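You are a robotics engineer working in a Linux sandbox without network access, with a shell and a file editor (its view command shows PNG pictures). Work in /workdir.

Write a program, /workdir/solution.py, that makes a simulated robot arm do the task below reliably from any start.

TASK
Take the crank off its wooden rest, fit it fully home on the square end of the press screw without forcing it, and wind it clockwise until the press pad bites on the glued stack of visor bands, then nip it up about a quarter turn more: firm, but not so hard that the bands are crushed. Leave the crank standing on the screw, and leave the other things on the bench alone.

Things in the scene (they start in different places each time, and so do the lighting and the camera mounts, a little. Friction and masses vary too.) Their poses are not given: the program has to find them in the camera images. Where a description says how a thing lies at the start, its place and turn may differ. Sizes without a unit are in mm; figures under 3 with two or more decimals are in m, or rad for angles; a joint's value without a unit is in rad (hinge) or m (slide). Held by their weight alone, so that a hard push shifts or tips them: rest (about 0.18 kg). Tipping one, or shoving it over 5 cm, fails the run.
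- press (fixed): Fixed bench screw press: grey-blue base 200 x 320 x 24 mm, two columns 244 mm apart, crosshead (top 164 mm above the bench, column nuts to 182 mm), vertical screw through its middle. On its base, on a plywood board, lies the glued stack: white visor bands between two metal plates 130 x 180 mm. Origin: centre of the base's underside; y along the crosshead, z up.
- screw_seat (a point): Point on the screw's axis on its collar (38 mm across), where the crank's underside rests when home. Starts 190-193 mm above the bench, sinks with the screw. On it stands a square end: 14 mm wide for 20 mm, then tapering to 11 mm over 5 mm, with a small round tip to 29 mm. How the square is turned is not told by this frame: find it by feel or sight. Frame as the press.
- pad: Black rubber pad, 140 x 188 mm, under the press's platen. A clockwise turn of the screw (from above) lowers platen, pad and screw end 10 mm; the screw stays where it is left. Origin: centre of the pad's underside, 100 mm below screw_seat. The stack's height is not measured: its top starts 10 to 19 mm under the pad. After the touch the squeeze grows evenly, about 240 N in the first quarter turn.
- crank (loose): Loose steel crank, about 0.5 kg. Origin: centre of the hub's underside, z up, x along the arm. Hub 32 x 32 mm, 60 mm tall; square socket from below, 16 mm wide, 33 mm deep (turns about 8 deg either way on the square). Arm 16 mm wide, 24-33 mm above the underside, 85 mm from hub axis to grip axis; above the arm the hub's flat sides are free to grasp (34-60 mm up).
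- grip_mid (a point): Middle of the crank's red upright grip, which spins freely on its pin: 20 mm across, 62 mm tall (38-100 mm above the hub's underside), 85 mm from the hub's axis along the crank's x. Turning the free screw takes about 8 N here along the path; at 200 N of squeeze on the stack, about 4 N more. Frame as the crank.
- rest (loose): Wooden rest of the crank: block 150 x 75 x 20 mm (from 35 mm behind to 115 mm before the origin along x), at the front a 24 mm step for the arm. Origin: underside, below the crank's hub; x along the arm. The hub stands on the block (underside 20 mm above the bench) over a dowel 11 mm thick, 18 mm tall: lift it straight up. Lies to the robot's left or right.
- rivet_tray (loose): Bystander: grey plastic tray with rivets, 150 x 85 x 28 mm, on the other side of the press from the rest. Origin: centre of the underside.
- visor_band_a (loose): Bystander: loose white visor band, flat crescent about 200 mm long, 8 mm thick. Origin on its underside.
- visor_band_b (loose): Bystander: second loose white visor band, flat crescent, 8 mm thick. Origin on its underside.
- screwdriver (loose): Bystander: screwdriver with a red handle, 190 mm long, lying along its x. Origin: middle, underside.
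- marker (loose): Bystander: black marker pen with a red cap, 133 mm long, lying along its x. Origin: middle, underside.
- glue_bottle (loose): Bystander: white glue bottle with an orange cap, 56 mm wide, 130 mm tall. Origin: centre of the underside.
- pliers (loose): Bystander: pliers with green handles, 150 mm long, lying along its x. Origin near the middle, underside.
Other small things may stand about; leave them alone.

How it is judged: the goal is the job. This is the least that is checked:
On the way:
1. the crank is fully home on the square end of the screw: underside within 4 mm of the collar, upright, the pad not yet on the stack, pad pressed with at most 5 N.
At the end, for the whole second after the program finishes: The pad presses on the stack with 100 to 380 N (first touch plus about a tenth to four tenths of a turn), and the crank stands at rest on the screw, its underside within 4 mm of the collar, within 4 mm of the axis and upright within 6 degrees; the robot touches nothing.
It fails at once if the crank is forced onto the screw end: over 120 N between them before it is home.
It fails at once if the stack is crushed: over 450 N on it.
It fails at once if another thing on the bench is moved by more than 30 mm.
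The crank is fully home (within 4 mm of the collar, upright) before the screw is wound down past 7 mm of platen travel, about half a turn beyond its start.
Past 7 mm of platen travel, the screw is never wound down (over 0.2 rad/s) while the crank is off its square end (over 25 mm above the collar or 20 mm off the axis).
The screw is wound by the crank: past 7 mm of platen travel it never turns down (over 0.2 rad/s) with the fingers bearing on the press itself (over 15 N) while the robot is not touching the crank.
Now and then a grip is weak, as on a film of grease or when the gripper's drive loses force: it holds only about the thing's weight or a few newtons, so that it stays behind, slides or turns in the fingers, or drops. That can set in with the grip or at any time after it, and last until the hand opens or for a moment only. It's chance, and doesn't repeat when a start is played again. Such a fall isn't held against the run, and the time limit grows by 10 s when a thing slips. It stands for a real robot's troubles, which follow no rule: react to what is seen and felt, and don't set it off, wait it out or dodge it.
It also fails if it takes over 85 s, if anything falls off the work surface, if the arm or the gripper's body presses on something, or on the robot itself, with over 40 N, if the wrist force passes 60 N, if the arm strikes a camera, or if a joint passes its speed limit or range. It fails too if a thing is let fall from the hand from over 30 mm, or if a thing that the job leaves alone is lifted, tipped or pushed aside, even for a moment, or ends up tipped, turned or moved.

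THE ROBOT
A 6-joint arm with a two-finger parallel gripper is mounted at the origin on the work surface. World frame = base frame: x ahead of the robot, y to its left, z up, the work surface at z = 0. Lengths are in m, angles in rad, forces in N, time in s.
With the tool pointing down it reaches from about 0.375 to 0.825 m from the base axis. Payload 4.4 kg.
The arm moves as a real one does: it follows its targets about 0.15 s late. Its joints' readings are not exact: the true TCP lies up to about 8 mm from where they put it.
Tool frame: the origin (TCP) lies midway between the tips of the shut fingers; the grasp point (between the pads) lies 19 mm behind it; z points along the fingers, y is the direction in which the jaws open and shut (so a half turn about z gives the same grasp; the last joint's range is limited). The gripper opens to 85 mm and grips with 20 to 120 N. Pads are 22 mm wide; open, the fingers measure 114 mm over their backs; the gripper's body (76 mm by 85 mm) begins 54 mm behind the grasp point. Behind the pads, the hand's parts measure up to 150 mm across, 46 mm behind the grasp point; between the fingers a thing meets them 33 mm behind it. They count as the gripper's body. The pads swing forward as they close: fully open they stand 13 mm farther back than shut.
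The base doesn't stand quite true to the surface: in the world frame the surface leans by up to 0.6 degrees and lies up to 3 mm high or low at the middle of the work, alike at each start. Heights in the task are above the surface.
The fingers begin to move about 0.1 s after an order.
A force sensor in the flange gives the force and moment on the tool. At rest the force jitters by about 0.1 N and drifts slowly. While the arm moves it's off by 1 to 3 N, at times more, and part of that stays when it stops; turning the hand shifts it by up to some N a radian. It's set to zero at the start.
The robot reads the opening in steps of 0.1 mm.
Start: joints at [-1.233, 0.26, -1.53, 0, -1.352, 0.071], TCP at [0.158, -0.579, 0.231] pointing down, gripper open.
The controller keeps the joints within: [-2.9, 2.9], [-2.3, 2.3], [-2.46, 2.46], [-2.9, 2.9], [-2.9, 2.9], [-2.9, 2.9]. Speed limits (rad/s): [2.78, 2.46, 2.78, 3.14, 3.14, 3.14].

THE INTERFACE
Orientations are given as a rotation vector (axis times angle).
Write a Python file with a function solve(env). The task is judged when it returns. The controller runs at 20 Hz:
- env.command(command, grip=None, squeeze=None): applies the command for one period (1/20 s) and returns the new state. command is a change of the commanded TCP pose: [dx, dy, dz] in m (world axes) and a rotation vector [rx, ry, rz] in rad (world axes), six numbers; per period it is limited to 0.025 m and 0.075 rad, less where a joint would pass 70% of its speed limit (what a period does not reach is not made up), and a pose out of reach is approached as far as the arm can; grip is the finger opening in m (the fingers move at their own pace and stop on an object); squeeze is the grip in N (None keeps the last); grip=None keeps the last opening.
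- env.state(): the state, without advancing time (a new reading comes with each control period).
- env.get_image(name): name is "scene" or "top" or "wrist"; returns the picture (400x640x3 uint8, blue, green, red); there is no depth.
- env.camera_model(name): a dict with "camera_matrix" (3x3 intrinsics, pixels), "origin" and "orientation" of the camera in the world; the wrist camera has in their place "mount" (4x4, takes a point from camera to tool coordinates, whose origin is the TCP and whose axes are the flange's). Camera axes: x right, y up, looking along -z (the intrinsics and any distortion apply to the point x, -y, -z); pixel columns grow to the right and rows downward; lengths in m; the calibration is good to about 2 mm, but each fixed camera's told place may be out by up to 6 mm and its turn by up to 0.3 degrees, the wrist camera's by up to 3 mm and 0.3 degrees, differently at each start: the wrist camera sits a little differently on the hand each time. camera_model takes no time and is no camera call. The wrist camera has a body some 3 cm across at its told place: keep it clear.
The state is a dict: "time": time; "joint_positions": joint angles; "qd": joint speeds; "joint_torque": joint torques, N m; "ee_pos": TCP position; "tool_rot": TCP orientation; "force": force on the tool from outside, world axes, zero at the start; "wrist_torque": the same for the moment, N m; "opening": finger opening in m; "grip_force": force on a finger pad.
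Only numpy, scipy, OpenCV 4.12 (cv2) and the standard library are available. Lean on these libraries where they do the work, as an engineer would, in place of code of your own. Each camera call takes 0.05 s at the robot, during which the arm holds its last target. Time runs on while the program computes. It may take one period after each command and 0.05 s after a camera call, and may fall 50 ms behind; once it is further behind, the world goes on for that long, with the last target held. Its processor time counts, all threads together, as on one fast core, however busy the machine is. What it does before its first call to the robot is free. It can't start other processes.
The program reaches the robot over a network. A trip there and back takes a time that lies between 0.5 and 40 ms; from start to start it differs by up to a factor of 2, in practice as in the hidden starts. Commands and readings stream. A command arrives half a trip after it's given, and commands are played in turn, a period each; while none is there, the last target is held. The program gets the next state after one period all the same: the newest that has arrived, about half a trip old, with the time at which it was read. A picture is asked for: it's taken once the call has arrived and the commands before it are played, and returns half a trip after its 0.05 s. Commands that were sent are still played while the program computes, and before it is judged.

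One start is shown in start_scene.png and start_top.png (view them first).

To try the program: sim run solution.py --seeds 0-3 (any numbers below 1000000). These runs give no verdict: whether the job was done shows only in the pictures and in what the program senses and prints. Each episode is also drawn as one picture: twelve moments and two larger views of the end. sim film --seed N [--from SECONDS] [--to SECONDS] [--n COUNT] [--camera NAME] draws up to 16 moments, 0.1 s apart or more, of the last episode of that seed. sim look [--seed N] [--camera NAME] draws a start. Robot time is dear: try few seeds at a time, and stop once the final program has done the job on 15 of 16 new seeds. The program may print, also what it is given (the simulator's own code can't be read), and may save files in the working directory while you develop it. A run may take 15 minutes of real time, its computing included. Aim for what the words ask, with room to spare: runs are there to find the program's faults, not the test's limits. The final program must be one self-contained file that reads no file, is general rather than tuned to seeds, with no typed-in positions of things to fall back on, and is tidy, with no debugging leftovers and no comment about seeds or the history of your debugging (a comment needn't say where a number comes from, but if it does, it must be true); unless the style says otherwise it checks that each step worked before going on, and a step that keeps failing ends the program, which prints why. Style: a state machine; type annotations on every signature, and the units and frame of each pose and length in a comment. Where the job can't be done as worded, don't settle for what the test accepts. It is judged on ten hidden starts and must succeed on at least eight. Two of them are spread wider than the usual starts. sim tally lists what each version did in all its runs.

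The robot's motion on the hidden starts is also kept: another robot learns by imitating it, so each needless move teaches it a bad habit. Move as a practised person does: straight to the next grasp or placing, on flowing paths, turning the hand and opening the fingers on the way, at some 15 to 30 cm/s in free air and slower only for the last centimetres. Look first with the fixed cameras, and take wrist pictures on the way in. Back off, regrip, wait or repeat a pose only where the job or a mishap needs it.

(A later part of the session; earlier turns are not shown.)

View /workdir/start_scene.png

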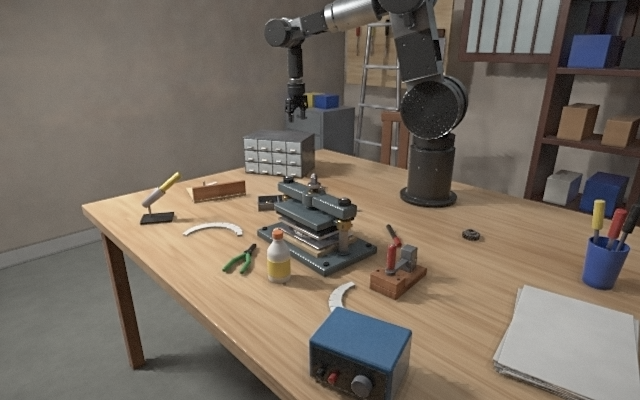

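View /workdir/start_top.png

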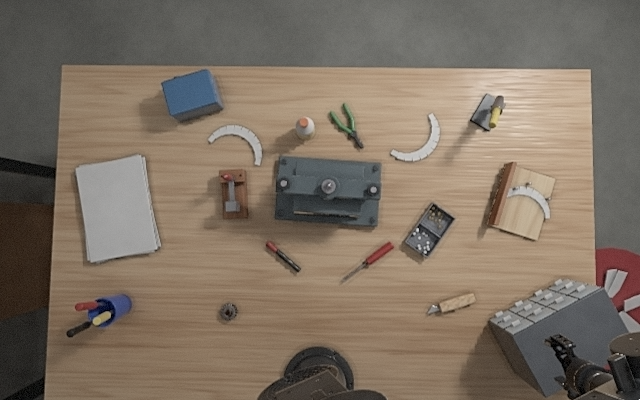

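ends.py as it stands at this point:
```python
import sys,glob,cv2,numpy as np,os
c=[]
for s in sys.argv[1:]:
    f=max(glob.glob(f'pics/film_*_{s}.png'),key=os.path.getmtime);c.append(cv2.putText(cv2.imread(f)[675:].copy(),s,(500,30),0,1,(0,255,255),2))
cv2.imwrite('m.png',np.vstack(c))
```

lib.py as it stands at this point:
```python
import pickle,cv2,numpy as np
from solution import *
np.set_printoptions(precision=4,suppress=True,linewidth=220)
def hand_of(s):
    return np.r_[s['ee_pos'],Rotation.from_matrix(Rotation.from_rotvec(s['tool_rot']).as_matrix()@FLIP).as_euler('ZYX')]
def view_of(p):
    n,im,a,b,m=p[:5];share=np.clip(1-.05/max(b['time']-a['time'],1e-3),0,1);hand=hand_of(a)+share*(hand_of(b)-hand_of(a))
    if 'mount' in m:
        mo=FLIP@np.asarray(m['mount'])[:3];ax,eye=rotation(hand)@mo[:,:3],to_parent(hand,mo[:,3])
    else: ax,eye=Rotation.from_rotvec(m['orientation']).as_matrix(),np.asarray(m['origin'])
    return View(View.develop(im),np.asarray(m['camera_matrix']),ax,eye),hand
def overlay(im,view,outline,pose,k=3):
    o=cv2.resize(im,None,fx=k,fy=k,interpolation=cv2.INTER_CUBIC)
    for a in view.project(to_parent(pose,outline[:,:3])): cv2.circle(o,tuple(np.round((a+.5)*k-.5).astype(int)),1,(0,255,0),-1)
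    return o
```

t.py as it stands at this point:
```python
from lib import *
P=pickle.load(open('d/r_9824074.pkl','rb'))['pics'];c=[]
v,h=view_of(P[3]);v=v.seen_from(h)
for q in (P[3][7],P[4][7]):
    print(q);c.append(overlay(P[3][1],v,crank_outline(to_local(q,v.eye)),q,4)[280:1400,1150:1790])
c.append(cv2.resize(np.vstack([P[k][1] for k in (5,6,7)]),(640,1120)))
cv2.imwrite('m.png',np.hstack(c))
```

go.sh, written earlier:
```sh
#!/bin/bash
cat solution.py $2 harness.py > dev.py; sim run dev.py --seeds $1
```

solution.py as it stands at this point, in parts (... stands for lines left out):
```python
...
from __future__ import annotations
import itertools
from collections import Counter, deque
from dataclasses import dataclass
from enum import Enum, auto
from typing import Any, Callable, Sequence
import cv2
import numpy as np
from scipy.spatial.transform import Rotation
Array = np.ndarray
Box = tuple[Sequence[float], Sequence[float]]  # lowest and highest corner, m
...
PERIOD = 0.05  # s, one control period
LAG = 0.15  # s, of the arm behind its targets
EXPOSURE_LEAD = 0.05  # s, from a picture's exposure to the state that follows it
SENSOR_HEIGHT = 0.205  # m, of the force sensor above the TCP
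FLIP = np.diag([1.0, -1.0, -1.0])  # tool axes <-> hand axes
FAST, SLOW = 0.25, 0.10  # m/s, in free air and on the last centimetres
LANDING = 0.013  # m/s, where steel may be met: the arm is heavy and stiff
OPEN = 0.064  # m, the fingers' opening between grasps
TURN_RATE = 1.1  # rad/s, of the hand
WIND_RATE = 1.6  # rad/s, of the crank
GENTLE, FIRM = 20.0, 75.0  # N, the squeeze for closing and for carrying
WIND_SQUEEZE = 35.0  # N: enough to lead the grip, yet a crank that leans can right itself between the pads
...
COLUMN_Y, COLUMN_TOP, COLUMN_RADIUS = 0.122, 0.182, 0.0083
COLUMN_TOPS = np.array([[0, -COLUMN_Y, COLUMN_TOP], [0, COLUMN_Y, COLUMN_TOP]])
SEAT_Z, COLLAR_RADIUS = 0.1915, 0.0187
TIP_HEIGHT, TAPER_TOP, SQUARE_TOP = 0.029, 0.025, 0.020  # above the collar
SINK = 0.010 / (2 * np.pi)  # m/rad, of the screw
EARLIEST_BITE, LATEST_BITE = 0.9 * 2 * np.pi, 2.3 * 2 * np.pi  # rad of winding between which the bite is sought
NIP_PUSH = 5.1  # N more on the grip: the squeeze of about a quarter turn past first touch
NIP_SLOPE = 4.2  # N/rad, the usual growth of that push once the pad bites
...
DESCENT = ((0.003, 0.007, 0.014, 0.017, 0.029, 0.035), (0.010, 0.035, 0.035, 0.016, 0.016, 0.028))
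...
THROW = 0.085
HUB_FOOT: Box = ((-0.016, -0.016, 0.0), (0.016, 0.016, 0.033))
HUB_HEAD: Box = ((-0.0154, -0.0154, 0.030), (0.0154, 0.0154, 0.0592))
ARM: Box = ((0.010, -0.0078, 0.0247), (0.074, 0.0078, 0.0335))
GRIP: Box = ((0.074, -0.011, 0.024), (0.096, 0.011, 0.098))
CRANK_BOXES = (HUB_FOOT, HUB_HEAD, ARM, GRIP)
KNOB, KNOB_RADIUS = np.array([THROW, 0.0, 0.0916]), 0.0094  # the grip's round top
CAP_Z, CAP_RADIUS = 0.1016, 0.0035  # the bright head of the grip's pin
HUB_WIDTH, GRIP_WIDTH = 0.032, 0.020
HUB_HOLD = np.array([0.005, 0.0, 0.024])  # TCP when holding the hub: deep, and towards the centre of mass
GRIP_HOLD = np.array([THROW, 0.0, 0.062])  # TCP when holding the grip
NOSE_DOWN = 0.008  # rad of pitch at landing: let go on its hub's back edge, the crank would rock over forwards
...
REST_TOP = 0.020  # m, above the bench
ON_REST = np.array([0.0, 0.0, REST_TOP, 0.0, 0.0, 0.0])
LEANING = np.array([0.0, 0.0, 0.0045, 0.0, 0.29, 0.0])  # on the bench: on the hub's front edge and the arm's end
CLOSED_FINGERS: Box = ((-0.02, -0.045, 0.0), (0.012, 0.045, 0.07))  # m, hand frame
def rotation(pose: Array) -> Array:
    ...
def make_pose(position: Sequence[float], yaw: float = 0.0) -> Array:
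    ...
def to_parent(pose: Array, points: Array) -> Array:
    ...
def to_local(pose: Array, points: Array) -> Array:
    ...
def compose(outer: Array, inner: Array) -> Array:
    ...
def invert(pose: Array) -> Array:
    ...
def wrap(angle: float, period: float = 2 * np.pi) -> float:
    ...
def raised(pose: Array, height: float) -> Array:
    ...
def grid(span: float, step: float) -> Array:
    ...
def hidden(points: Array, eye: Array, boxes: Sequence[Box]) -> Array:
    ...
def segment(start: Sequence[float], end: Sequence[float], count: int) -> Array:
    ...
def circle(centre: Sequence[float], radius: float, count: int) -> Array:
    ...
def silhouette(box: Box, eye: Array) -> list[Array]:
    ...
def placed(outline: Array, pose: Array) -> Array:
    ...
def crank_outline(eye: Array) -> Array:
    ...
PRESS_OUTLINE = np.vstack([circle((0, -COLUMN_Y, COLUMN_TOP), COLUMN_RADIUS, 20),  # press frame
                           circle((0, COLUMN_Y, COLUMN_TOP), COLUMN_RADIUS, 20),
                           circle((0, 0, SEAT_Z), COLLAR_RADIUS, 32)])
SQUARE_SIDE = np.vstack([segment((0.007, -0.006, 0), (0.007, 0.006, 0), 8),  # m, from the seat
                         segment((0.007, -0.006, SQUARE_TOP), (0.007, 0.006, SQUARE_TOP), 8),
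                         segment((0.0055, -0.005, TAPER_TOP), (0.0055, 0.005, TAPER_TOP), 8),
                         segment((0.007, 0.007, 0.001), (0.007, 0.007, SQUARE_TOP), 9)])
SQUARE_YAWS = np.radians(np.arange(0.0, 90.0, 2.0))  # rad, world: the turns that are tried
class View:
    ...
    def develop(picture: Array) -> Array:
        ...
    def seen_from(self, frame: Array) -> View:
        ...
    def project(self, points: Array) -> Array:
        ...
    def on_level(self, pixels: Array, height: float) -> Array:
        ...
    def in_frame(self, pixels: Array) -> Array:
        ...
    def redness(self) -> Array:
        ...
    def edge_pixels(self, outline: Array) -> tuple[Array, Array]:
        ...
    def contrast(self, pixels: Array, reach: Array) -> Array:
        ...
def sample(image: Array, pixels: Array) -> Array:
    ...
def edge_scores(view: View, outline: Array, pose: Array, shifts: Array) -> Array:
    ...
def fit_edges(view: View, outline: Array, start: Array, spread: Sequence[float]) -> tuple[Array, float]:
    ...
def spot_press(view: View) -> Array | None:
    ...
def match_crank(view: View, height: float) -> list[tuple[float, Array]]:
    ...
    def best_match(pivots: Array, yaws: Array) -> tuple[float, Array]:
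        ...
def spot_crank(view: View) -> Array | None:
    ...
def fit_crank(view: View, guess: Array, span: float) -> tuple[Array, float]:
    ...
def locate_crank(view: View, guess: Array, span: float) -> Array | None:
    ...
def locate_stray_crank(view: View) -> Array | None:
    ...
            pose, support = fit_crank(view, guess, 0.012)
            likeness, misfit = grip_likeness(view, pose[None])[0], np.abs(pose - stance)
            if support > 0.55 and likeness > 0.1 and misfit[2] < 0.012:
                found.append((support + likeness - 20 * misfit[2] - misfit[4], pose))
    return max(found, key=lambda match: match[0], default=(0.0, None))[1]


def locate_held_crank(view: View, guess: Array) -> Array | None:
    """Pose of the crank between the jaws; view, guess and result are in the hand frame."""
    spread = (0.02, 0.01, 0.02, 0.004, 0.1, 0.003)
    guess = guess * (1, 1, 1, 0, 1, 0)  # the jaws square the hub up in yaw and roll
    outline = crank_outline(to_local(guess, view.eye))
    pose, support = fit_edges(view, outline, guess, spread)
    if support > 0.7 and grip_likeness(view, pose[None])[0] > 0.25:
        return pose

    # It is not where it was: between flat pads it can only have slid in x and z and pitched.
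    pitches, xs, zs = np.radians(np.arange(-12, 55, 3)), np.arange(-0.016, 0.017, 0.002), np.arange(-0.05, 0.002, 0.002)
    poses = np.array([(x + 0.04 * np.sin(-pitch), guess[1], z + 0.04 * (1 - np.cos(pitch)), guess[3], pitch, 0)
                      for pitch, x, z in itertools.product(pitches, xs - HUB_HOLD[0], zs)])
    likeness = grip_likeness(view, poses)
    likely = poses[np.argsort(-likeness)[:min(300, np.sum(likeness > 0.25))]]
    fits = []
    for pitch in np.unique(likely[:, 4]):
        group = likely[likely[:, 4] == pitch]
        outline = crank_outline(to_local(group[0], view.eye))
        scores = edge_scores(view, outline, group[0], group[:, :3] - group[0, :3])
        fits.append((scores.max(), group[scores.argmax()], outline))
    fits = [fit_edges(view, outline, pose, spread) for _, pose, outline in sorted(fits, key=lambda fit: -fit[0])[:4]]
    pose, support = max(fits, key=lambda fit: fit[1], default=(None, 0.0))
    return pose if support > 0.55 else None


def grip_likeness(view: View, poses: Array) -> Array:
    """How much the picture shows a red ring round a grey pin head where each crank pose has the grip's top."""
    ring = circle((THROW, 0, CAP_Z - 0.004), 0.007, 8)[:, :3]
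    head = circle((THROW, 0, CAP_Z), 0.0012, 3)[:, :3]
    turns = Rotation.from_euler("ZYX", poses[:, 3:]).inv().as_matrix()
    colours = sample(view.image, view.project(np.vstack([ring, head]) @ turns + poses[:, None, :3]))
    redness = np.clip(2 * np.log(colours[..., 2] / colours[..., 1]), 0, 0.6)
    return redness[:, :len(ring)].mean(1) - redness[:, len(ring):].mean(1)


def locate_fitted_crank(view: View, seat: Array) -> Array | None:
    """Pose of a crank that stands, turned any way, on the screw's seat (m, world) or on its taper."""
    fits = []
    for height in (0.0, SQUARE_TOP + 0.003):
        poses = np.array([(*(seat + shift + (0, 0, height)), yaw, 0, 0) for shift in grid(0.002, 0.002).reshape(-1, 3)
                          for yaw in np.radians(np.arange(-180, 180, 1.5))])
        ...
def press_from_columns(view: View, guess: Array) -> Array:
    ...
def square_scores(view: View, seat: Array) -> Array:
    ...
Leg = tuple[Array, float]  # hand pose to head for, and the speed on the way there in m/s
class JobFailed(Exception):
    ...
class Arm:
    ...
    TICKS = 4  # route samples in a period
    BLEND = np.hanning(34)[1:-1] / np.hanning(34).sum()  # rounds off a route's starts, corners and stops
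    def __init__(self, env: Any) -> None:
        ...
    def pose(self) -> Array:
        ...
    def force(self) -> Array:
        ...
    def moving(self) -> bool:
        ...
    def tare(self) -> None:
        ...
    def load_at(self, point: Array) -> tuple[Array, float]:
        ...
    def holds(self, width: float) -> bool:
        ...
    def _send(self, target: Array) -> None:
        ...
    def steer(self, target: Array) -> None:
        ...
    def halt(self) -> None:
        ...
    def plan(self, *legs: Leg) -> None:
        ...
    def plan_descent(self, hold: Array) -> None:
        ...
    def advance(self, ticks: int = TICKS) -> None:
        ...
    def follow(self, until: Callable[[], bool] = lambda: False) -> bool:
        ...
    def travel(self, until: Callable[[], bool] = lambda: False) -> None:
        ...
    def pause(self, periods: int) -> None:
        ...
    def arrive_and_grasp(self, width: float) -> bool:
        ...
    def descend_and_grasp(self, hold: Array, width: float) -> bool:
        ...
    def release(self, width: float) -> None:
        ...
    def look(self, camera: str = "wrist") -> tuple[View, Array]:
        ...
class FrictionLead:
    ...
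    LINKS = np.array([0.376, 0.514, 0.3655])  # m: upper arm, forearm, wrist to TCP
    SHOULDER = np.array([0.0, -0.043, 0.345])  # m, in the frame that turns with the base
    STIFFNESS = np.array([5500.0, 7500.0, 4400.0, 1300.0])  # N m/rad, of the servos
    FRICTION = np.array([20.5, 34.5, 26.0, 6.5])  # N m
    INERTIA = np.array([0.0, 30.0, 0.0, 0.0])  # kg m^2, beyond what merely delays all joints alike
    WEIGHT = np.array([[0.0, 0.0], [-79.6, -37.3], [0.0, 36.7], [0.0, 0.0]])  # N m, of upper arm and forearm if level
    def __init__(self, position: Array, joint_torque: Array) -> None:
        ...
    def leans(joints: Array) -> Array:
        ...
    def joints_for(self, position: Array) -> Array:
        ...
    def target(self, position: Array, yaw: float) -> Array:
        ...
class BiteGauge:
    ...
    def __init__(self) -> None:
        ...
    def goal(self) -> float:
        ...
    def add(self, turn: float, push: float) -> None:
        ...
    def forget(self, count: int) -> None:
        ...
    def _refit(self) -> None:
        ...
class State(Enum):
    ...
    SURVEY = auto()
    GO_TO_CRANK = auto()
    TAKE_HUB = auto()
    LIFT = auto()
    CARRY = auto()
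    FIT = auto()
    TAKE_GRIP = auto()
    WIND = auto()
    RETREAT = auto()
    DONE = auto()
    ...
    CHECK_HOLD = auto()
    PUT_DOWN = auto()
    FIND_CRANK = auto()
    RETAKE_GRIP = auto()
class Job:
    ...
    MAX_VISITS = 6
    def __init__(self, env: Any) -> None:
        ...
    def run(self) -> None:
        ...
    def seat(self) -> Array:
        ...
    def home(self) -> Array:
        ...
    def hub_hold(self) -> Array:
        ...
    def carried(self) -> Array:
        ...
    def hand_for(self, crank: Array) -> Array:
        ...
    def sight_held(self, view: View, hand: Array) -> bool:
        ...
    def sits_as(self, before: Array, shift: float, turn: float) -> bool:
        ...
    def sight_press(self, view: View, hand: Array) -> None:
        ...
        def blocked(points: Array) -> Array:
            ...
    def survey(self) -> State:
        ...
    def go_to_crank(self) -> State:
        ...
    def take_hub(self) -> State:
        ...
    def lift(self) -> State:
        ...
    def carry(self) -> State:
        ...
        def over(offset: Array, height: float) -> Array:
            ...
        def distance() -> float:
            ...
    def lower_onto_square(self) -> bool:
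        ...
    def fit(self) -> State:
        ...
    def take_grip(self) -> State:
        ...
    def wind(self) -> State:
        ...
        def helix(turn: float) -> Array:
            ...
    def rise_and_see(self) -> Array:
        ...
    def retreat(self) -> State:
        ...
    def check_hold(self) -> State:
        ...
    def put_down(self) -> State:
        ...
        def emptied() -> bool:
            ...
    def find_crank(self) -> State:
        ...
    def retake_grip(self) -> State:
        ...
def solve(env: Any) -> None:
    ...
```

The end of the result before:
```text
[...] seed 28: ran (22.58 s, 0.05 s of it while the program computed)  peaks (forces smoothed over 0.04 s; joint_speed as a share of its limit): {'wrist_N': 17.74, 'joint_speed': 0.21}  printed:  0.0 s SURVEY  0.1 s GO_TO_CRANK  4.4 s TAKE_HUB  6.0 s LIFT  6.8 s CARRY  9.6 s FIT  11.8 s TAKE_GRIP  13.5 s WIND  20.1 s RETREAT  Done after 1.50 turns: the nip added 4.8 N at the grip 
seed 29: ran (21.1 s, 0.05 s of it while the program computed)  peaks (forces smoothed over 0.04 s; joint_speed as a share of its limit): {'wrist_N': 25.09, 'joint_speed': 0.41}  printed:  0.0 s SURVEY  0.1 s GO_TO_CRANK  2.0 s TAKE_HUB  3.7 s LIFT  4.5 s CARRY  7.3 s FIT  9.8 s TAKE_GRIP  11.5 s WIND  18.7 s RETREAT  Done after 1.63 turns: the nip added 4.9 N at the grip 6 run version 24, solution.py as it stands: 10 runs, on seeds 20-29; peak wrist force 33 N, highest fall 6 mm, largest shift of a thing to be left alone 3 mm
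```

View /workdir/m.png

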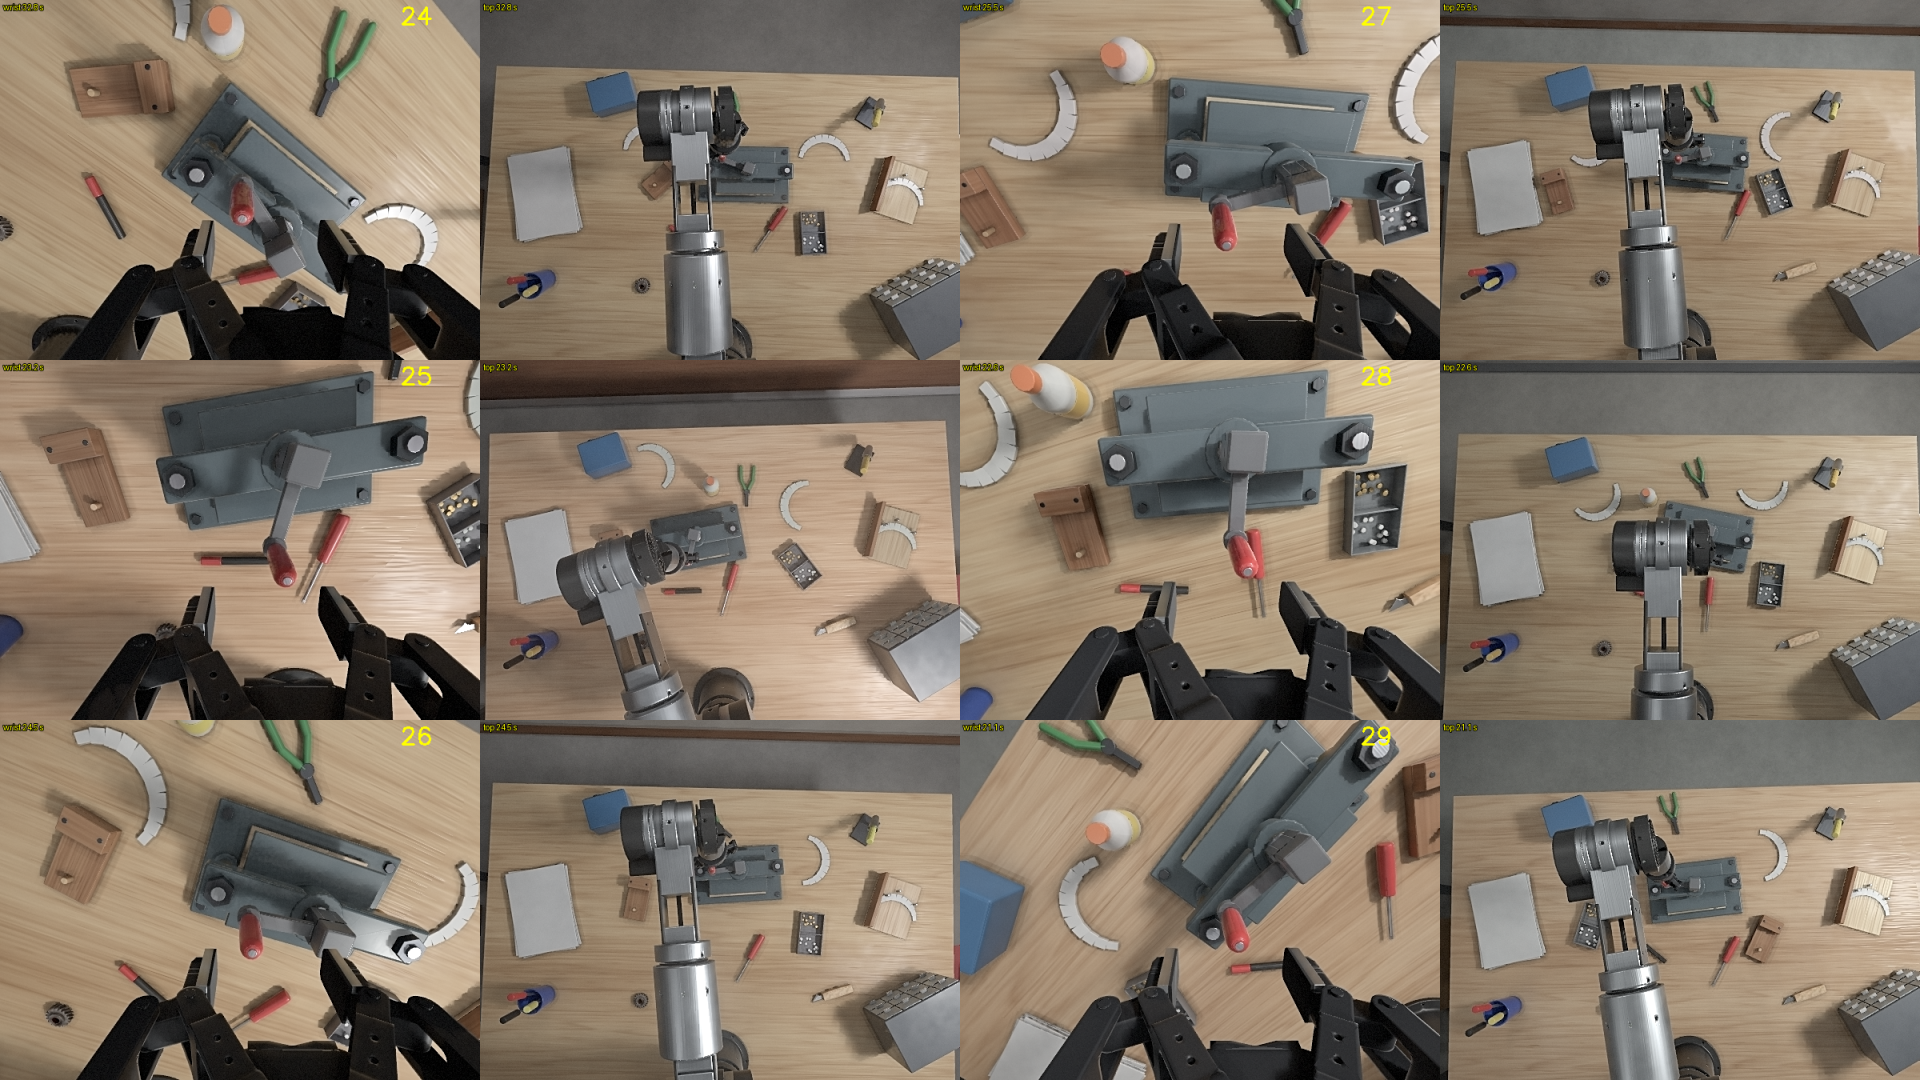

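```bash
cd /workdir && sim film --seed 24 --from 6.3 --to 15.3 --n 16 --camera wrist; cp $(ls -t pics/part_*_24.png | head -1) m2.png; sim run solution.py --seeds 30-35 | grep -v drawn | tr -s ' ' | tr '\n' ' ' | sed 's/seed /\nseed /g'; python3 ends.py 30 31 32 33 34 35; python3 -c "
import cv2,numpy as np
m=cv2.imread('m.png');h=len(m)//2;cv2.imwrite('m.png',cv2.resize(np.hstack([m[:h],m[h:]]),None,fx=.8,fy=.8,interpolation=cv2.INTER_AREA))"; sim tally | tail -1
```

View /workdir/m2.png

View /workdir/m.png

```text
picture: /workdir/pics/part_7_24.png

seed 30: ran (24.43 s, 0.11 s of it while the program computed)  peaks (forces smoothed over 0.04 s; joint_speed as a share of its limit): {'wrist_N': 24.06, 'joint_speed': 0.21}  printed:  0.0 s SURVEY  0.1 s GO_TO_CRANK  5.1 s TAKE_HUB  6.6 s LIFT  7.4 s CARRY  10.2 s FIT  12.6 s TAKE_GRIP  14.3 s WIND  22.0 s RETREAT  Done after 1.84 turns: the nip added 4.8 N at the grip 
seed 31: ran (22.32 s, 0.12 s of it while the program computed)  peaks (forces smoothed over 0.04 s; joint_speed as a share of its limit): {'wrist_N': 21.3, 'joint_speed': 0.33}  printed:  0.0 s SURVEY  0.1 s GO_TO_CRANK  2.1 s TAKE_HUB  3.8 s LIFT  4.5 s CARRY  7.7 s FIT  10.2 s TAKE_GRIP  11.9 s WIND  19.9 s RETREAT  Done after 1.82 turns: the nip added 5.0 N at the grip 
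seed 32: ran (24.35 s, 0.17 s of it while the program computed)  peaks (forces smoothed over 0.04 s; joint_speed as a share of its limit): {'wrist_N': 18.42, 'joint_speed': 0.33}  printed:  0.0 s SURVEY  0.1 s GO_TO_CRANK  5.0 s TAKE_HUB  6.6 s LIFT  7.3 s CARRY  10.6 s FIT  12.8 s TAKE_GRIP  14.5 s WIND  21.9 s RETREAT  Done after 1.67 turns: the nip added 5.0 N at the grip 
seed 33: ran (20.49 s, 0.1 s of it while the program computed)  peaks (forces smoothed over 0.04 s; joint_speed as a share of its limit): {'wrist_N': 23.89, 'joint_speed': 0.26}  printed:  0.0 s SURVEY  0.1 s GO_TO_CRANK  2.0 s TAKE_HUB  3.7 s LIFT  4.5 s CARRY  7.2 s FIT  9.6 s TAKE_GRIP  11.3 s WIND  18.1 s RETREAT  Done after 1.52 turns: the nip added 4.6 N at the grip 
seed 34: ran (22.78 s, 0.1 s of it while the program computed)  peaks (forces smoothed over 0.04 s; joint_speed as a share of its limit): {'wrist_N': 21.97, 'joint_speed': 0.32}  printed:  0.0 s SURVEY  0.1 s GO_TO_CRANK  4.5 s TAKE_HUB  6.1 s LIFT  6.9 s CARRY  10.0 s FIT  12.3 s TAKE_GRIP  14.1 s WIND  20.4 s RETREAT  Done after 1.43 turns: the nip added 4.7 N at the grip 
seed 35: ran (20.77 s, 0.07 s of it while the program computed)  peaks (forces smoothed over 0.04 s; joint_speed as a share of its limit): {'wrist_N': 21.75, 'joint_speed': 0.23}  printed:  0.0 s SURVEY  0.1 s GO_TO_CRANK  2.2 s TAKE_HUB  3.9 s LIFT  4.6 s CARRY  7.6 s FIT  9.8 s TAKE_GRIP  11.5 s WIND  18.3 s RETREAT  Done after 1.55 turns: the nip added 4.9 N at the grip 6 run version 24, solution.py as it stands: 16 runs, on seeds 20-35; peak wrist force 33 N, highest fall 6 mm, largest shift of a thing to be left alone 3 mm
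```

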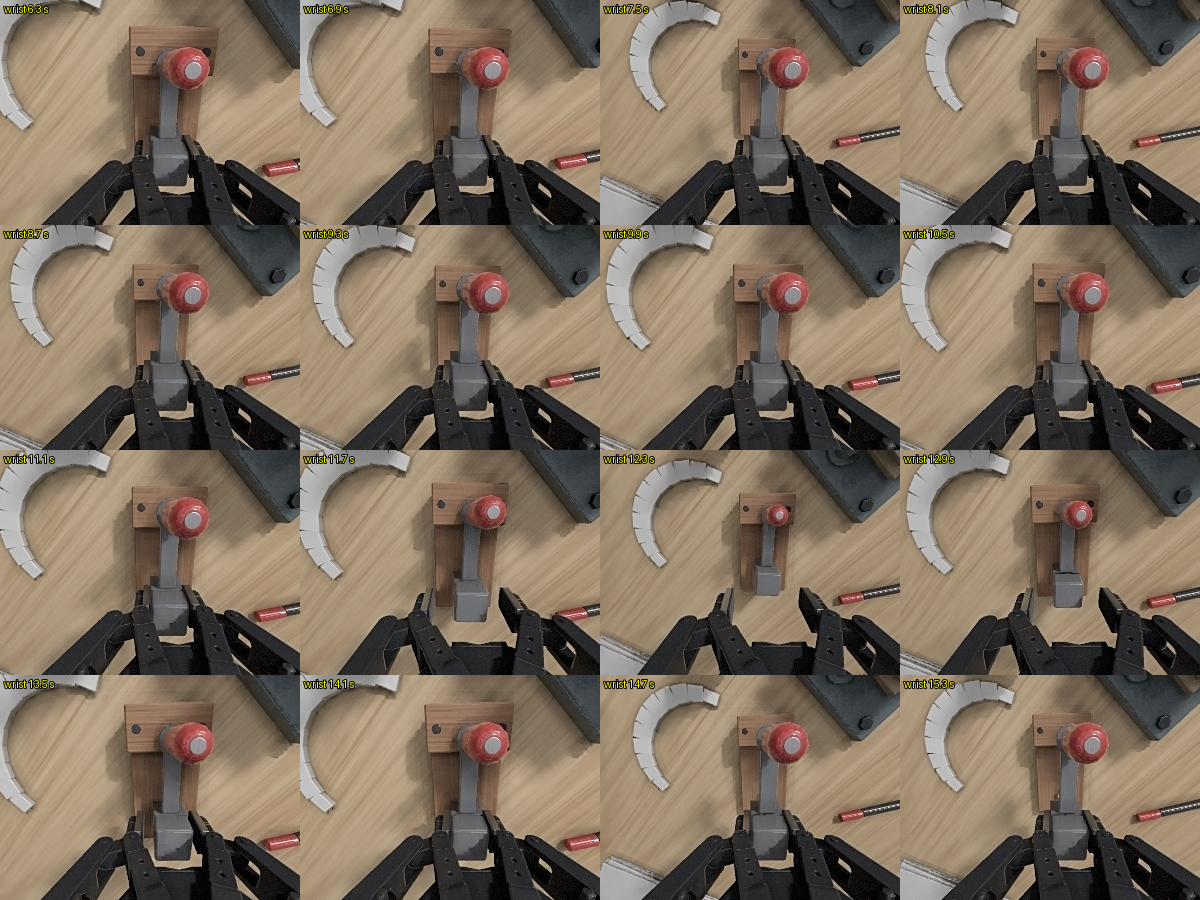

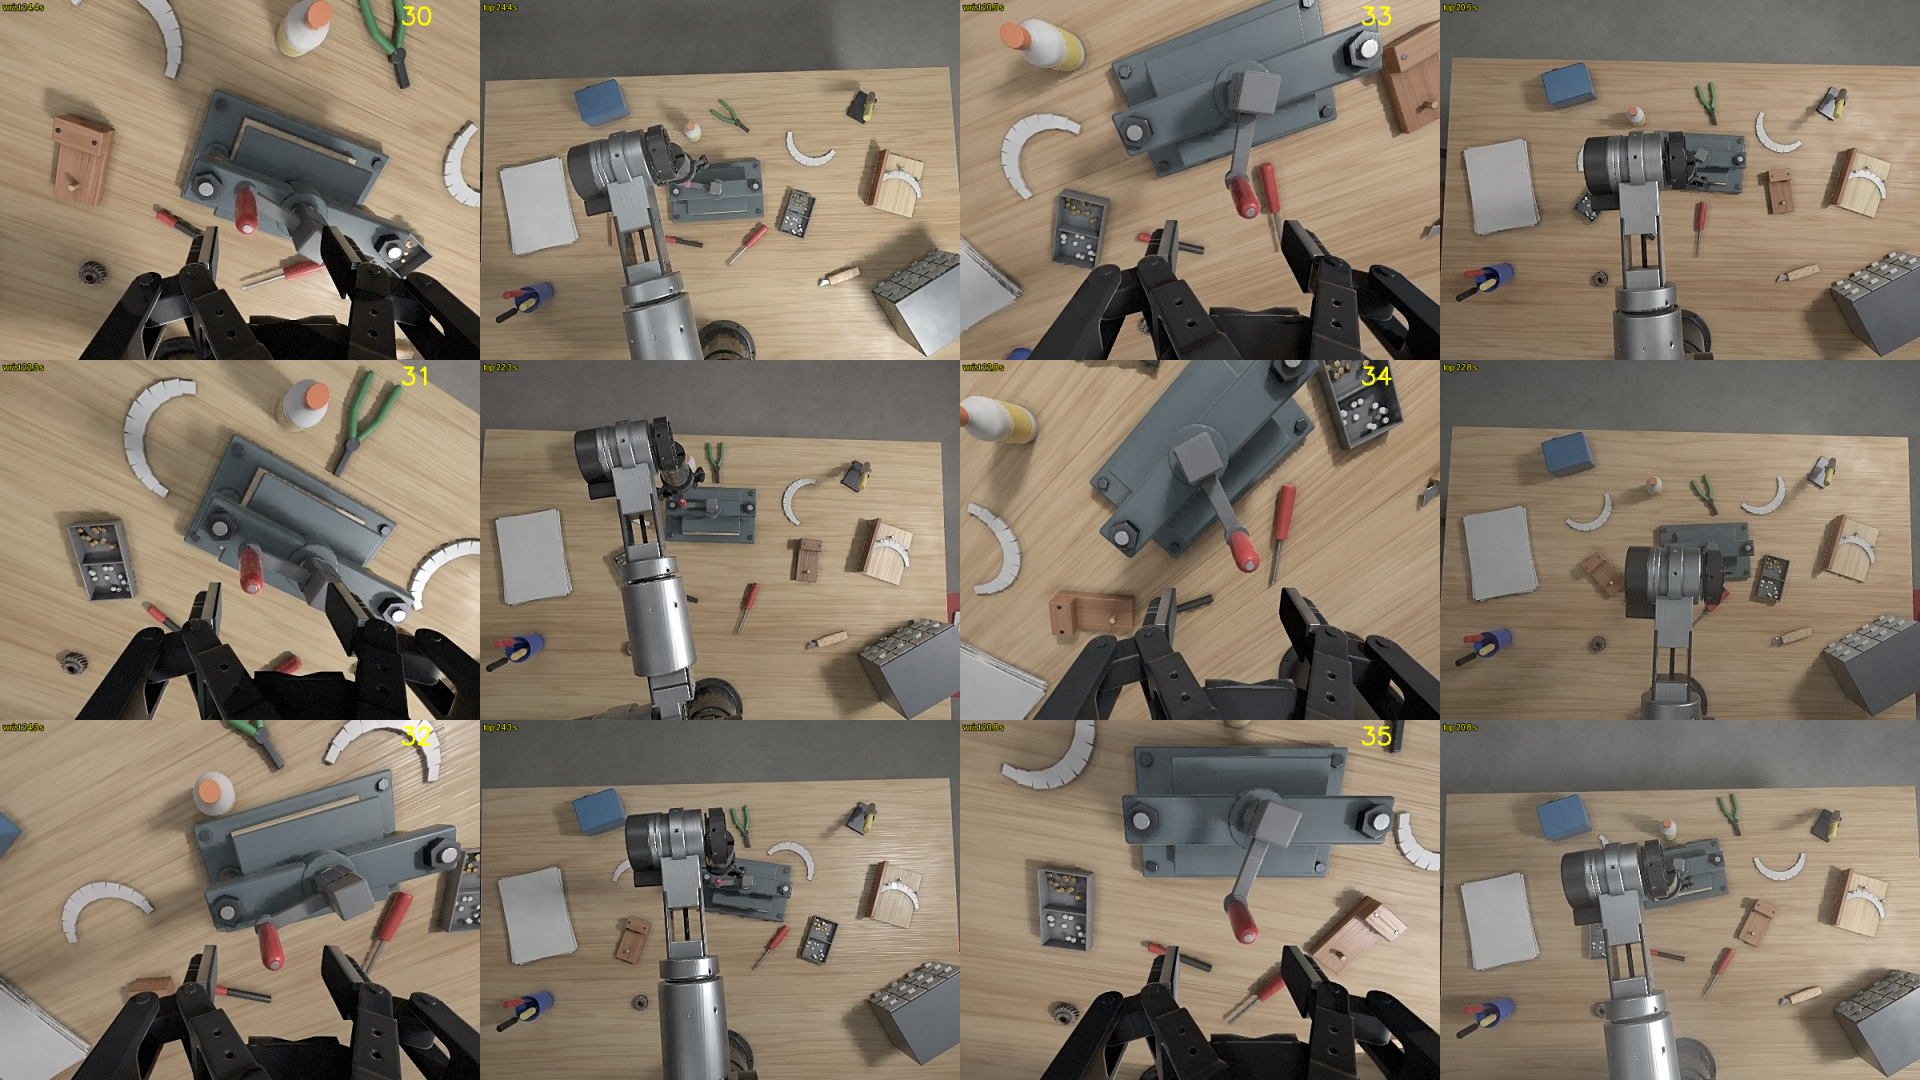

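```bash
cd /workdir && cp solution.py v24.py && echo "VERB=True" > h.py && cat >> h.py <<'E'
def HOOK(j,e):
    def stop(): raise JobFailed('enough')
    j.put_down=stop; j.fit=stop
E
./go.sh 24 h.py; L=$(ls -t d/r_* | head -1); cat > t.py <<E
from lib import *
P=pickle.load(open('$L','rb'))['pics'];c=[]
for k in range(3,min(6,len(P))):
    v,h=view_of(P[k]);v=v.seen_from(h);g=P[k][7]*(1,1,1,0,1,0);o=crank_outline(to_local(g,v.eye));p,s=fit_edges(v,o,g,(0.02, 0.01, 0.02, 0.004, 0.1, 0.003));print(g,p,s,grip_likeness(v,p[None]))
    c.append(overlay(P[k][1],v,o,p,3)[180:1050,860:1400])
cv2.imwrite('m.png',np.hstack(c))
E
python3 t.py
```

View /workdir/m.png

```text
seed 24: ran (11.94 s, 0.12 s of it while the program computed)
  peaks (forces smoothed over 0.04 s; joint_speed as a share of its limit): {'wrist_N': 10.31, 'joint_speed': 0.42}
  printed:
      0.0 s  SURVEY
      0.1 s  GO_TO_CRANK
      4.7 s  TAKE_HUB
          crank [ 0.5615  0.2497  0.0264 -0.8065 -0.      0.0016] [0.87]
          crank [ 0.5613  0.2499  0.0254 -0.8049 -0.0004  0.003 ] [0.93]
      6.3 s  LIFT
          held [-0.0155  0.0002 -0.0328  0.0002  0.0852 -0.0011] [0.53, 0.59, 0.61, 0.52, 0.54]
      7.0 s  CHECK_HOLD
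          held [-0.0154  0.0001 -0.0328  0.001   0.0827 -0.0011] [0.63, 0.56, 0.66, 0.64, 0.63]
          held [-0.0149  0.0002 -0.0326  0.001   0.0769 -0.0011] [0.68, 0.54, 0.47, 0.57, 0.67]
      7.6 s  CARRY
          held [-0.0152 -0.0001 -0.0328  0.0006  0.0779 -0.0014] [0.61, 0.64, 0.54, 0.55, 0.61]
          held [-0.0158 -0.0003 -0.0334  0.0027  0.0805 -0.0026] [0.68, 0.7, 0.64, 0.5, 0.56]
          held [-0.0008  0.0019 -0.0286 -0.0003 -0.041   0.002 ] [0.61, 0.64, 0.6, 0.67, 0.55]
          held [-0.0056  0.003  -0.0254 -0.0084  0.0052  0.0054] [0.79]
     10.6 s  FIT
    Stopped: enough
    LOG d/r_1941447.pkl squares [40, 42, 38] min support {}
       held [-0.0056  0.003  -0.0254 -0.0084  0.0052  0.0054] fitted-home [-0.6095  0.0633 -0.1942 -0.6981] bite 2.3 slope 4.2 level 0.0
seed 24 drawn, picture: /workdir/pics/film_50_24.png
1 run
[-0.0053 -0.0001 -0.0252 -0.      0.001   0.    ] [-0.0062  0.0009 -0.0268  0.0017  0.0126  0.0004] 0.5255474452554745 [0.5981]
[-0.0155  0.0002 -0.0328  0.      0.0852 -0.    ] [-0.015   0.0002 -0.0327  0.0007  0.0772 -0.0011] 0.6330935251798561 [0.4095]
[-0.0154  0.0001 -0.0328  0.      0.0827 -0.    ] [-0.0149  0.0001 -0.0324  0.0019  0.0782 -0.0015] 0.6834532374100719 [0.4097]
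```

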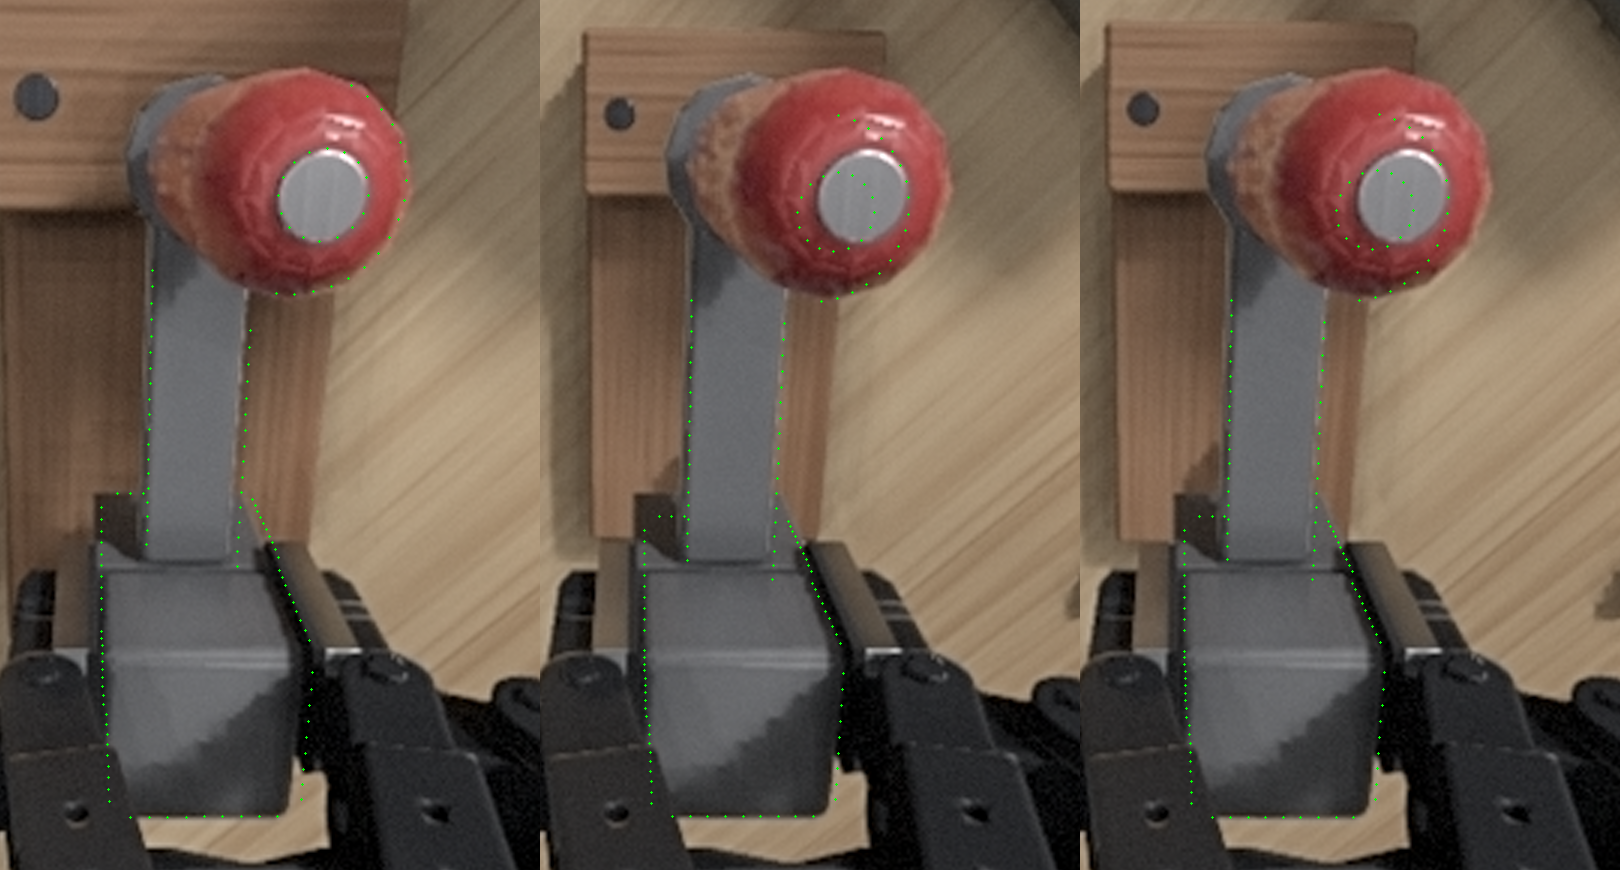

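```bash
cd /workdir && python3 - <<'E'
s=open('solution.py').read()
a=s.index('def locate_held_crank'); b=s.index('def grip_likeness')
s=s[:a]+'''def locate_held_crank(view: View, guess: Array) -> Array | None:
    """Pose of the crank between the jaws; view, guess and result are in the hand frame."""

    def refine(start: Array) -> tuple[float, Array]:
        """Quality (0 to 1) and pose of the fit from a start, once that is shifted across the jaws onto the edges.

        The shift makes up for the camera's mount, which is only known to some millimetres.
        """
        outline = crank_outline(to_local(start, view.eye))
        shifts = np.outer(np.arange(-0.004, 0.0041, 0.0004) - start[1], (0, 1, 0))
        start = start + make_pose(shifts[edge_scores(view, outline, start, shifts).argmax()])
        pose, support = fit_edges(view, outline, start, (0.02, 0.01, 0.02, 0.004, 0.1, 0.003))
        cap = edge_scores(view, circle((THROW, 0, CAP_Z), CAP_RADIUS, 16), pose, np.zeros((1, 3)))[0]
        return support * min(1.0, cap / 1.5), pose

    fits = [refine(guess * (1, 1, 1, 0, 1, 0))]  # the jaws square the hub up in yaw and roll
    quality, nearby = fits[0]
    if quality > 0.66:
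        return nearby

    # It is not where it was: between flat pads it can only have slid in x and z and pitched.
    pitches, xs, zs = np.radians(np.arange(-12, 55, 3)), np.arange(-0.016, 0.017, 0.002), np.arange(-0.05, 0.002, 0.002)
    poses = np.array([(x + 0.04 * np.sin(-pitch), nearby[1], z + 0.04 * (1 - np.cos(pitch)), 0, pitch, 0)
                      for pitch, x, z in itertools.product(pitches, xs - HUB_HOLD[0], zs)])
    likeness = grip_likeness(view, poses)
    likely = poses[np.argsort(-likeness)[:min(300, np.sum(likeness > 0.25))]]
    starts = []
    for pitch in np.unique(likely[:, 4]):
        group = likely[likely[:, 4] == pitch]
        scores = edge_scores(view, crank_outline(to_local(group[0], view.eye)), group[0], group[:, :3] - group[0, :3])
        starts.append((scores.max(), group[scores.argmax()]))
    fits += [refine(start) for _, start in sorted(starts, key=lambda start: -start[0])[:4]]
    quality, pose = max(fits, key=lambda fit: fit[0])
    return pose if quality > 0.55 else None


'''+s[b:]
open('solution.py','w').write(s)
E
cat > ht.py <<'E'
from lib import *
import solution as S,glob,time,sys
from dataclasses import replace
rng=np.random.default_rng(0)
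calls=[];es=S.edge_scores;fe=S.fit_edges
def f(*a):
    r=fe(*a);calls.append([r[1]]);return r
def e(*a):
    r=es(*a)
    if len(r)==1 and len(a[1])==16: calls[-1].append(r[0])
    return r
S.fit_edges=f;S.edge_scores=e
tot=dict(n=0,none=0,bad=0,wide=0);tot2=dict(tot);T=[]
for fn in sorted(glob.glob('d/r_*.pkl')):
    P=pickle.load(open(fn,'rb'))['pics']
    if len(P)<5 or len(P[3])<8: continue
    ks=[k for k in range(3,len(P)-1) if P[k][0]=='wrist' and abs(P[k][3]['opening']-.031)<.002]
    if not ks: continue
    out=[]
    for k in ks:
        v,h=view_of(P[k]);v=v.seen_from(h);calls.clear();g=P[k+1][7] if '1941447' not in fn else np.array([-.0056,.003,-.0254,0,.005,0])
        ref=locate_held_crank(v,g)
        if ref is None: out.append('None');continue
        b=max(calls,key=lambda c:c[0]*min(1,c[1]/1.5));out.append(f'{b[0]:.2f}/{b[1]:.1f}'+'*'*(len(calls)>1))
        for mode,tt in((0,tot),(0,tot),(1,tot2)):
            d=rng.uniform(-1,1,3)*(.0015,.0032,.0015);d[1]-=ref[1];v2=replace(v,eye=v.eye+d);true=ref+make_pose(d)
            g=ref*(1,0,1,0,1,0) if mode==0 else ref*(1,0,1,0,1,0)+rng.uniform(-1,1,6)*(.006,0,.012,0,.2,0)
            calls.clear();t=time.time();r=locate_held_crank(v2,g);T.append((len(calls),time.time()-t));tt['n']+=1;tt['wide']+=len(calls)>1
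            if r is None: tt['none']+=1;print('   none',mode,k,np.round(calls,2).tolist())
            elif np.abs(r-true)[:3].max()>.002 or abs(r[4]-true[4])>.02: tt['bad']+=1;print('   bad',mode,k,r-true,np.round(calls,2).tolist())
    print(fn,out)
T=np.array(T);print(tot,tot2,T[T[:,0]==1,1].mean(),T[T[:,0]>1,1].mean())
E
python3 ht.py
```

```text
d/r_1151769.pkl ['0.85/2.0', '0.90/2.0', '0.88/2.0', '0.86/2.0', '0.88/2.0', '0.83/2.0']
d/r_1205079.pkl ['0.86/2.0', '0.80/2.0', '0.82/2.0', '0.83/2.0', '0.80/2.0']
d/r_1287579.pkl ['0.86/2.0', '0.80/2.0', '0.80/2.0', '0.79/2.0', '0.81/2.0', '0.77/2.0']
   none 0 14 [[0.48, 1.81], [0.52, 1.29], [0.5, 1.29], [0.59, 1.17], [0.53, 1.73]]
   bad 1 14 [-0.0038 -0.0005 -0.0007 -0.0018  0.0354  0.    ] [[0.55, 0.95], [0.48, 1.24], [0.58, 1.15], [0.57, 1.78], [0.55, 1.15]]
   bad 0 15 [ 0.0063  0.0004 -0.008  -0.0065 -0.071  -0.0004] [[0.52, 2.0], [0.57, 2.0], [0.55, 2.0], [0.59, 2.0], [0.64, 1.06]]
   bad 0 15 [ 0.0059  0.0004 -0.0082 -0.007  -0.0659  0.0001] [[0.55, 2.0], [0.55, 2.0], [0.58, 2.0], [0.6, 0.85], [0.55, 1.9]]
   bad 1 15 [-0.0058 -0.0007 -0.0138 -0.0082  0.0662  0.0009] [[0.34, 0.71], [0.54, 2.0], [0.55, 2.0], [0.66, 1.27], [0.66, 1.22]]
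d/r_1402472.pkl ['0.92/2.0', '0.84/2.0', '0.82/2.0', '0.82/2.0', '0.85/2.0', 'None', '0.55/1.7*', '0.58/2.0*']
d/r_1504235.pkl ['0.76/2.0', '0.81/2.0', '0.79/2.0', '0.80/2.0', '0.74/2.0', '0.74/2.0']
d/r_1567782.pkl ['0.76/2.0', '0.82/2.0', '0.80/2.0', '0.80/2.0', '0.76/2.0', '0.72/2.0']
   bad 0 3 [ 0.0029 -0.0002 -0.003   0.001  -0.0293  0.0007] [[0.61, 2.0], [0.64, 2.0], [0.63, 2.0], [0.67, 2.0], [0.55, 2.0]]
   bad 1 3 [ 0.0029 -0.0002 -0.0029  0.0014 -0.0293  0.0003] [[0.54, 0.71], [0.62, 2.0], [0.67, 2.0], [0.6, 2.0], [0.47, 0.69]]
   bad 1 4 [ 0.003  -0.0006 -0.0027  0.0061 -0.0299 -0.0002] [[0.53, 1.19], [0.59, 2.0], [0.56, 2.0], [0.53, 2.0], [0.57, 2.0]]
   bad 0 5 [-0.0036  0.0004  0.0028 -0.0049  0.0363  0.0006] [[0.64, 2.0], [0.63, 2.0], [0.66, 2.0], [0.58, 2.0], [0.57, 2.0]]
   bad 1 5 [-0.0037  0.0004  0.0028 -0.005   0.0374  0.0006] [[0.55, 0.87], [0.6, 2.0], [0.66, 2.0], [0.61, 2.0], [0.48, 0.62]]
d/r_1941447.pkl ['0.67/2.0', '0.70/2.0', '0.65/2.0*', '0.70/2.0', '0.73/2.0', '0.73/2.0']
d/r_404519.pkl ['0.74/2.0', '0.83/2.0', '0.78/2.0', '0.81/2.0', '0.81/2.0', '0.71/2.0', '0.79/2.0']
d/r_7676722.pkl ['0.86/2.0', '0.81/2.0', '0.83/2.0', '0.82/2.0', '0.82/2.0', '0.80/2.0']
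d/r_7900751.pkl ['0.84/2.0', '0.80/2.0', '0.81/2.0', '0.80/2.0', '0.78/2.0', '0.78/2.0']
d/r_7914848.pkl ['0.81/2.0', '0.84/2.0', '0.86/2.0', '0.86/2.0', '0.86/2.0', '0.80/2.0']
d/r_851816.pkl ['0.79/2.0', '0.79/2.0', '0.82/2.0', '0.76/2.0', '0.69/2.0', '0.76/2.0']
d/r_8523249.pkl ['0.88/2.0', '0.77/2.0', '0.84/2.0', '0.83/2.0', '0.88/2.0', '0.83/2.0', '0.81/2.0']
d/r_8667440.pkl ['0.87/2.0', '0.81/2.0', '0.81/2.0', '0.80/2.0', '0.76/2.0', '0.77/2.0', '0.79/2.0', '0.80/2.0', '0.79/2.0', '0.79/2.0', '0.80/2.0', '0.81/2.0', '0.82/2.0', '0.80/2.0', '0.83/2.0', '0.78/2.0', '0.84/2.0', '0.83/2.0', '0.80/2.0', '0.80/2.0', '0.78/2.0', '0.79/2.0', '0.77/2.0', '0.82/2.0', '0.80/2.0', '0.75/2.0', '0.82/2.0', '0.81/2.0', '0.84/2.0', '0.82/2.0', '0.80/2.0']
d/r_8673207.pkl ['0.88/2.0', '0.85/2.0', '0.84/2.0', '0.85/2.0', '0.91/2.0', '0.77/2.0']
d/r_8674707.pkl ['0.87/2.0', '0.87/2.0', '0.90/2.0', '0.82/2.0', '0.86/2.0', '0.86/2.0']
   none 1 4 [[0.44, 1.75], [0.51, 1.61], [0.6, 1.01], [0.53, 1.58], [0.46, 1.72]]
d/r_8678756.pkl ['0.84/2.0', '0.89/2.0', '0.87/2.0', '0.91/2.0', '0.87/2.0', '0.89/2.0']
d/r_9185586.pkl ['0.84/2.0', '0.88/2.0', '0.87/2.0', '0.85/2.0', '0.89/2.0', '0.83/2.0', '0.83/2.0']
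d/r_9196174.pkl ['0.82/2.0', '0.74/2.0', '0.72/2.0', '0.76/2.0', '0.82/2.0', '0.81/2.0']
d/r_9199317.pkl ['0.80/2.0', '0.85/2.0', '0.82/2.0', '0.80/2.0', '0.81/2.0', '0.77/2.0']
d/r_9265522.pkl ['0.79/2.0']
   none 1 8 [[0.5, 0.88], [0.53, 1.68], [0.48, 1.77], [0.5, 1.91], [0.47, 1.74]]
d/r_9378682.pkl ['0.83/2.0', '0.88/2.0', '0.88/2.0', '0.85/2.0', '0.87/2.0', '0.85/2.0', '0.83/2.0']
d/r_9697927.pkl ['0.79/2.0']
d/r_9720114.pkl ['0.92/2.0', '0.78/2.0']
d/r_982194.pkl ['0.85/2.0', '0.89/2.0', '0.86/2.0', '0.88/2.0', '0.89/2.0', '0.81/2.0']
d/r_9824074.pkl ['0.72/2.0']
d/r_9880488.pkl ['0.92/2.0', '0.84/2.0', '0.83/2.0', '0.88/2.0', '0.84/2.0', '0.86/2.0', '0.88/2.0', '0.80/2.0', '0.81/2.0']
{'n': 350, 'none': 1, 'bad': 4, 'wide': 9} {'n': 175, 'none': 2, 'bad': 5, 'wide': 156} 0.019642095433341132 0.3222386172323516
```

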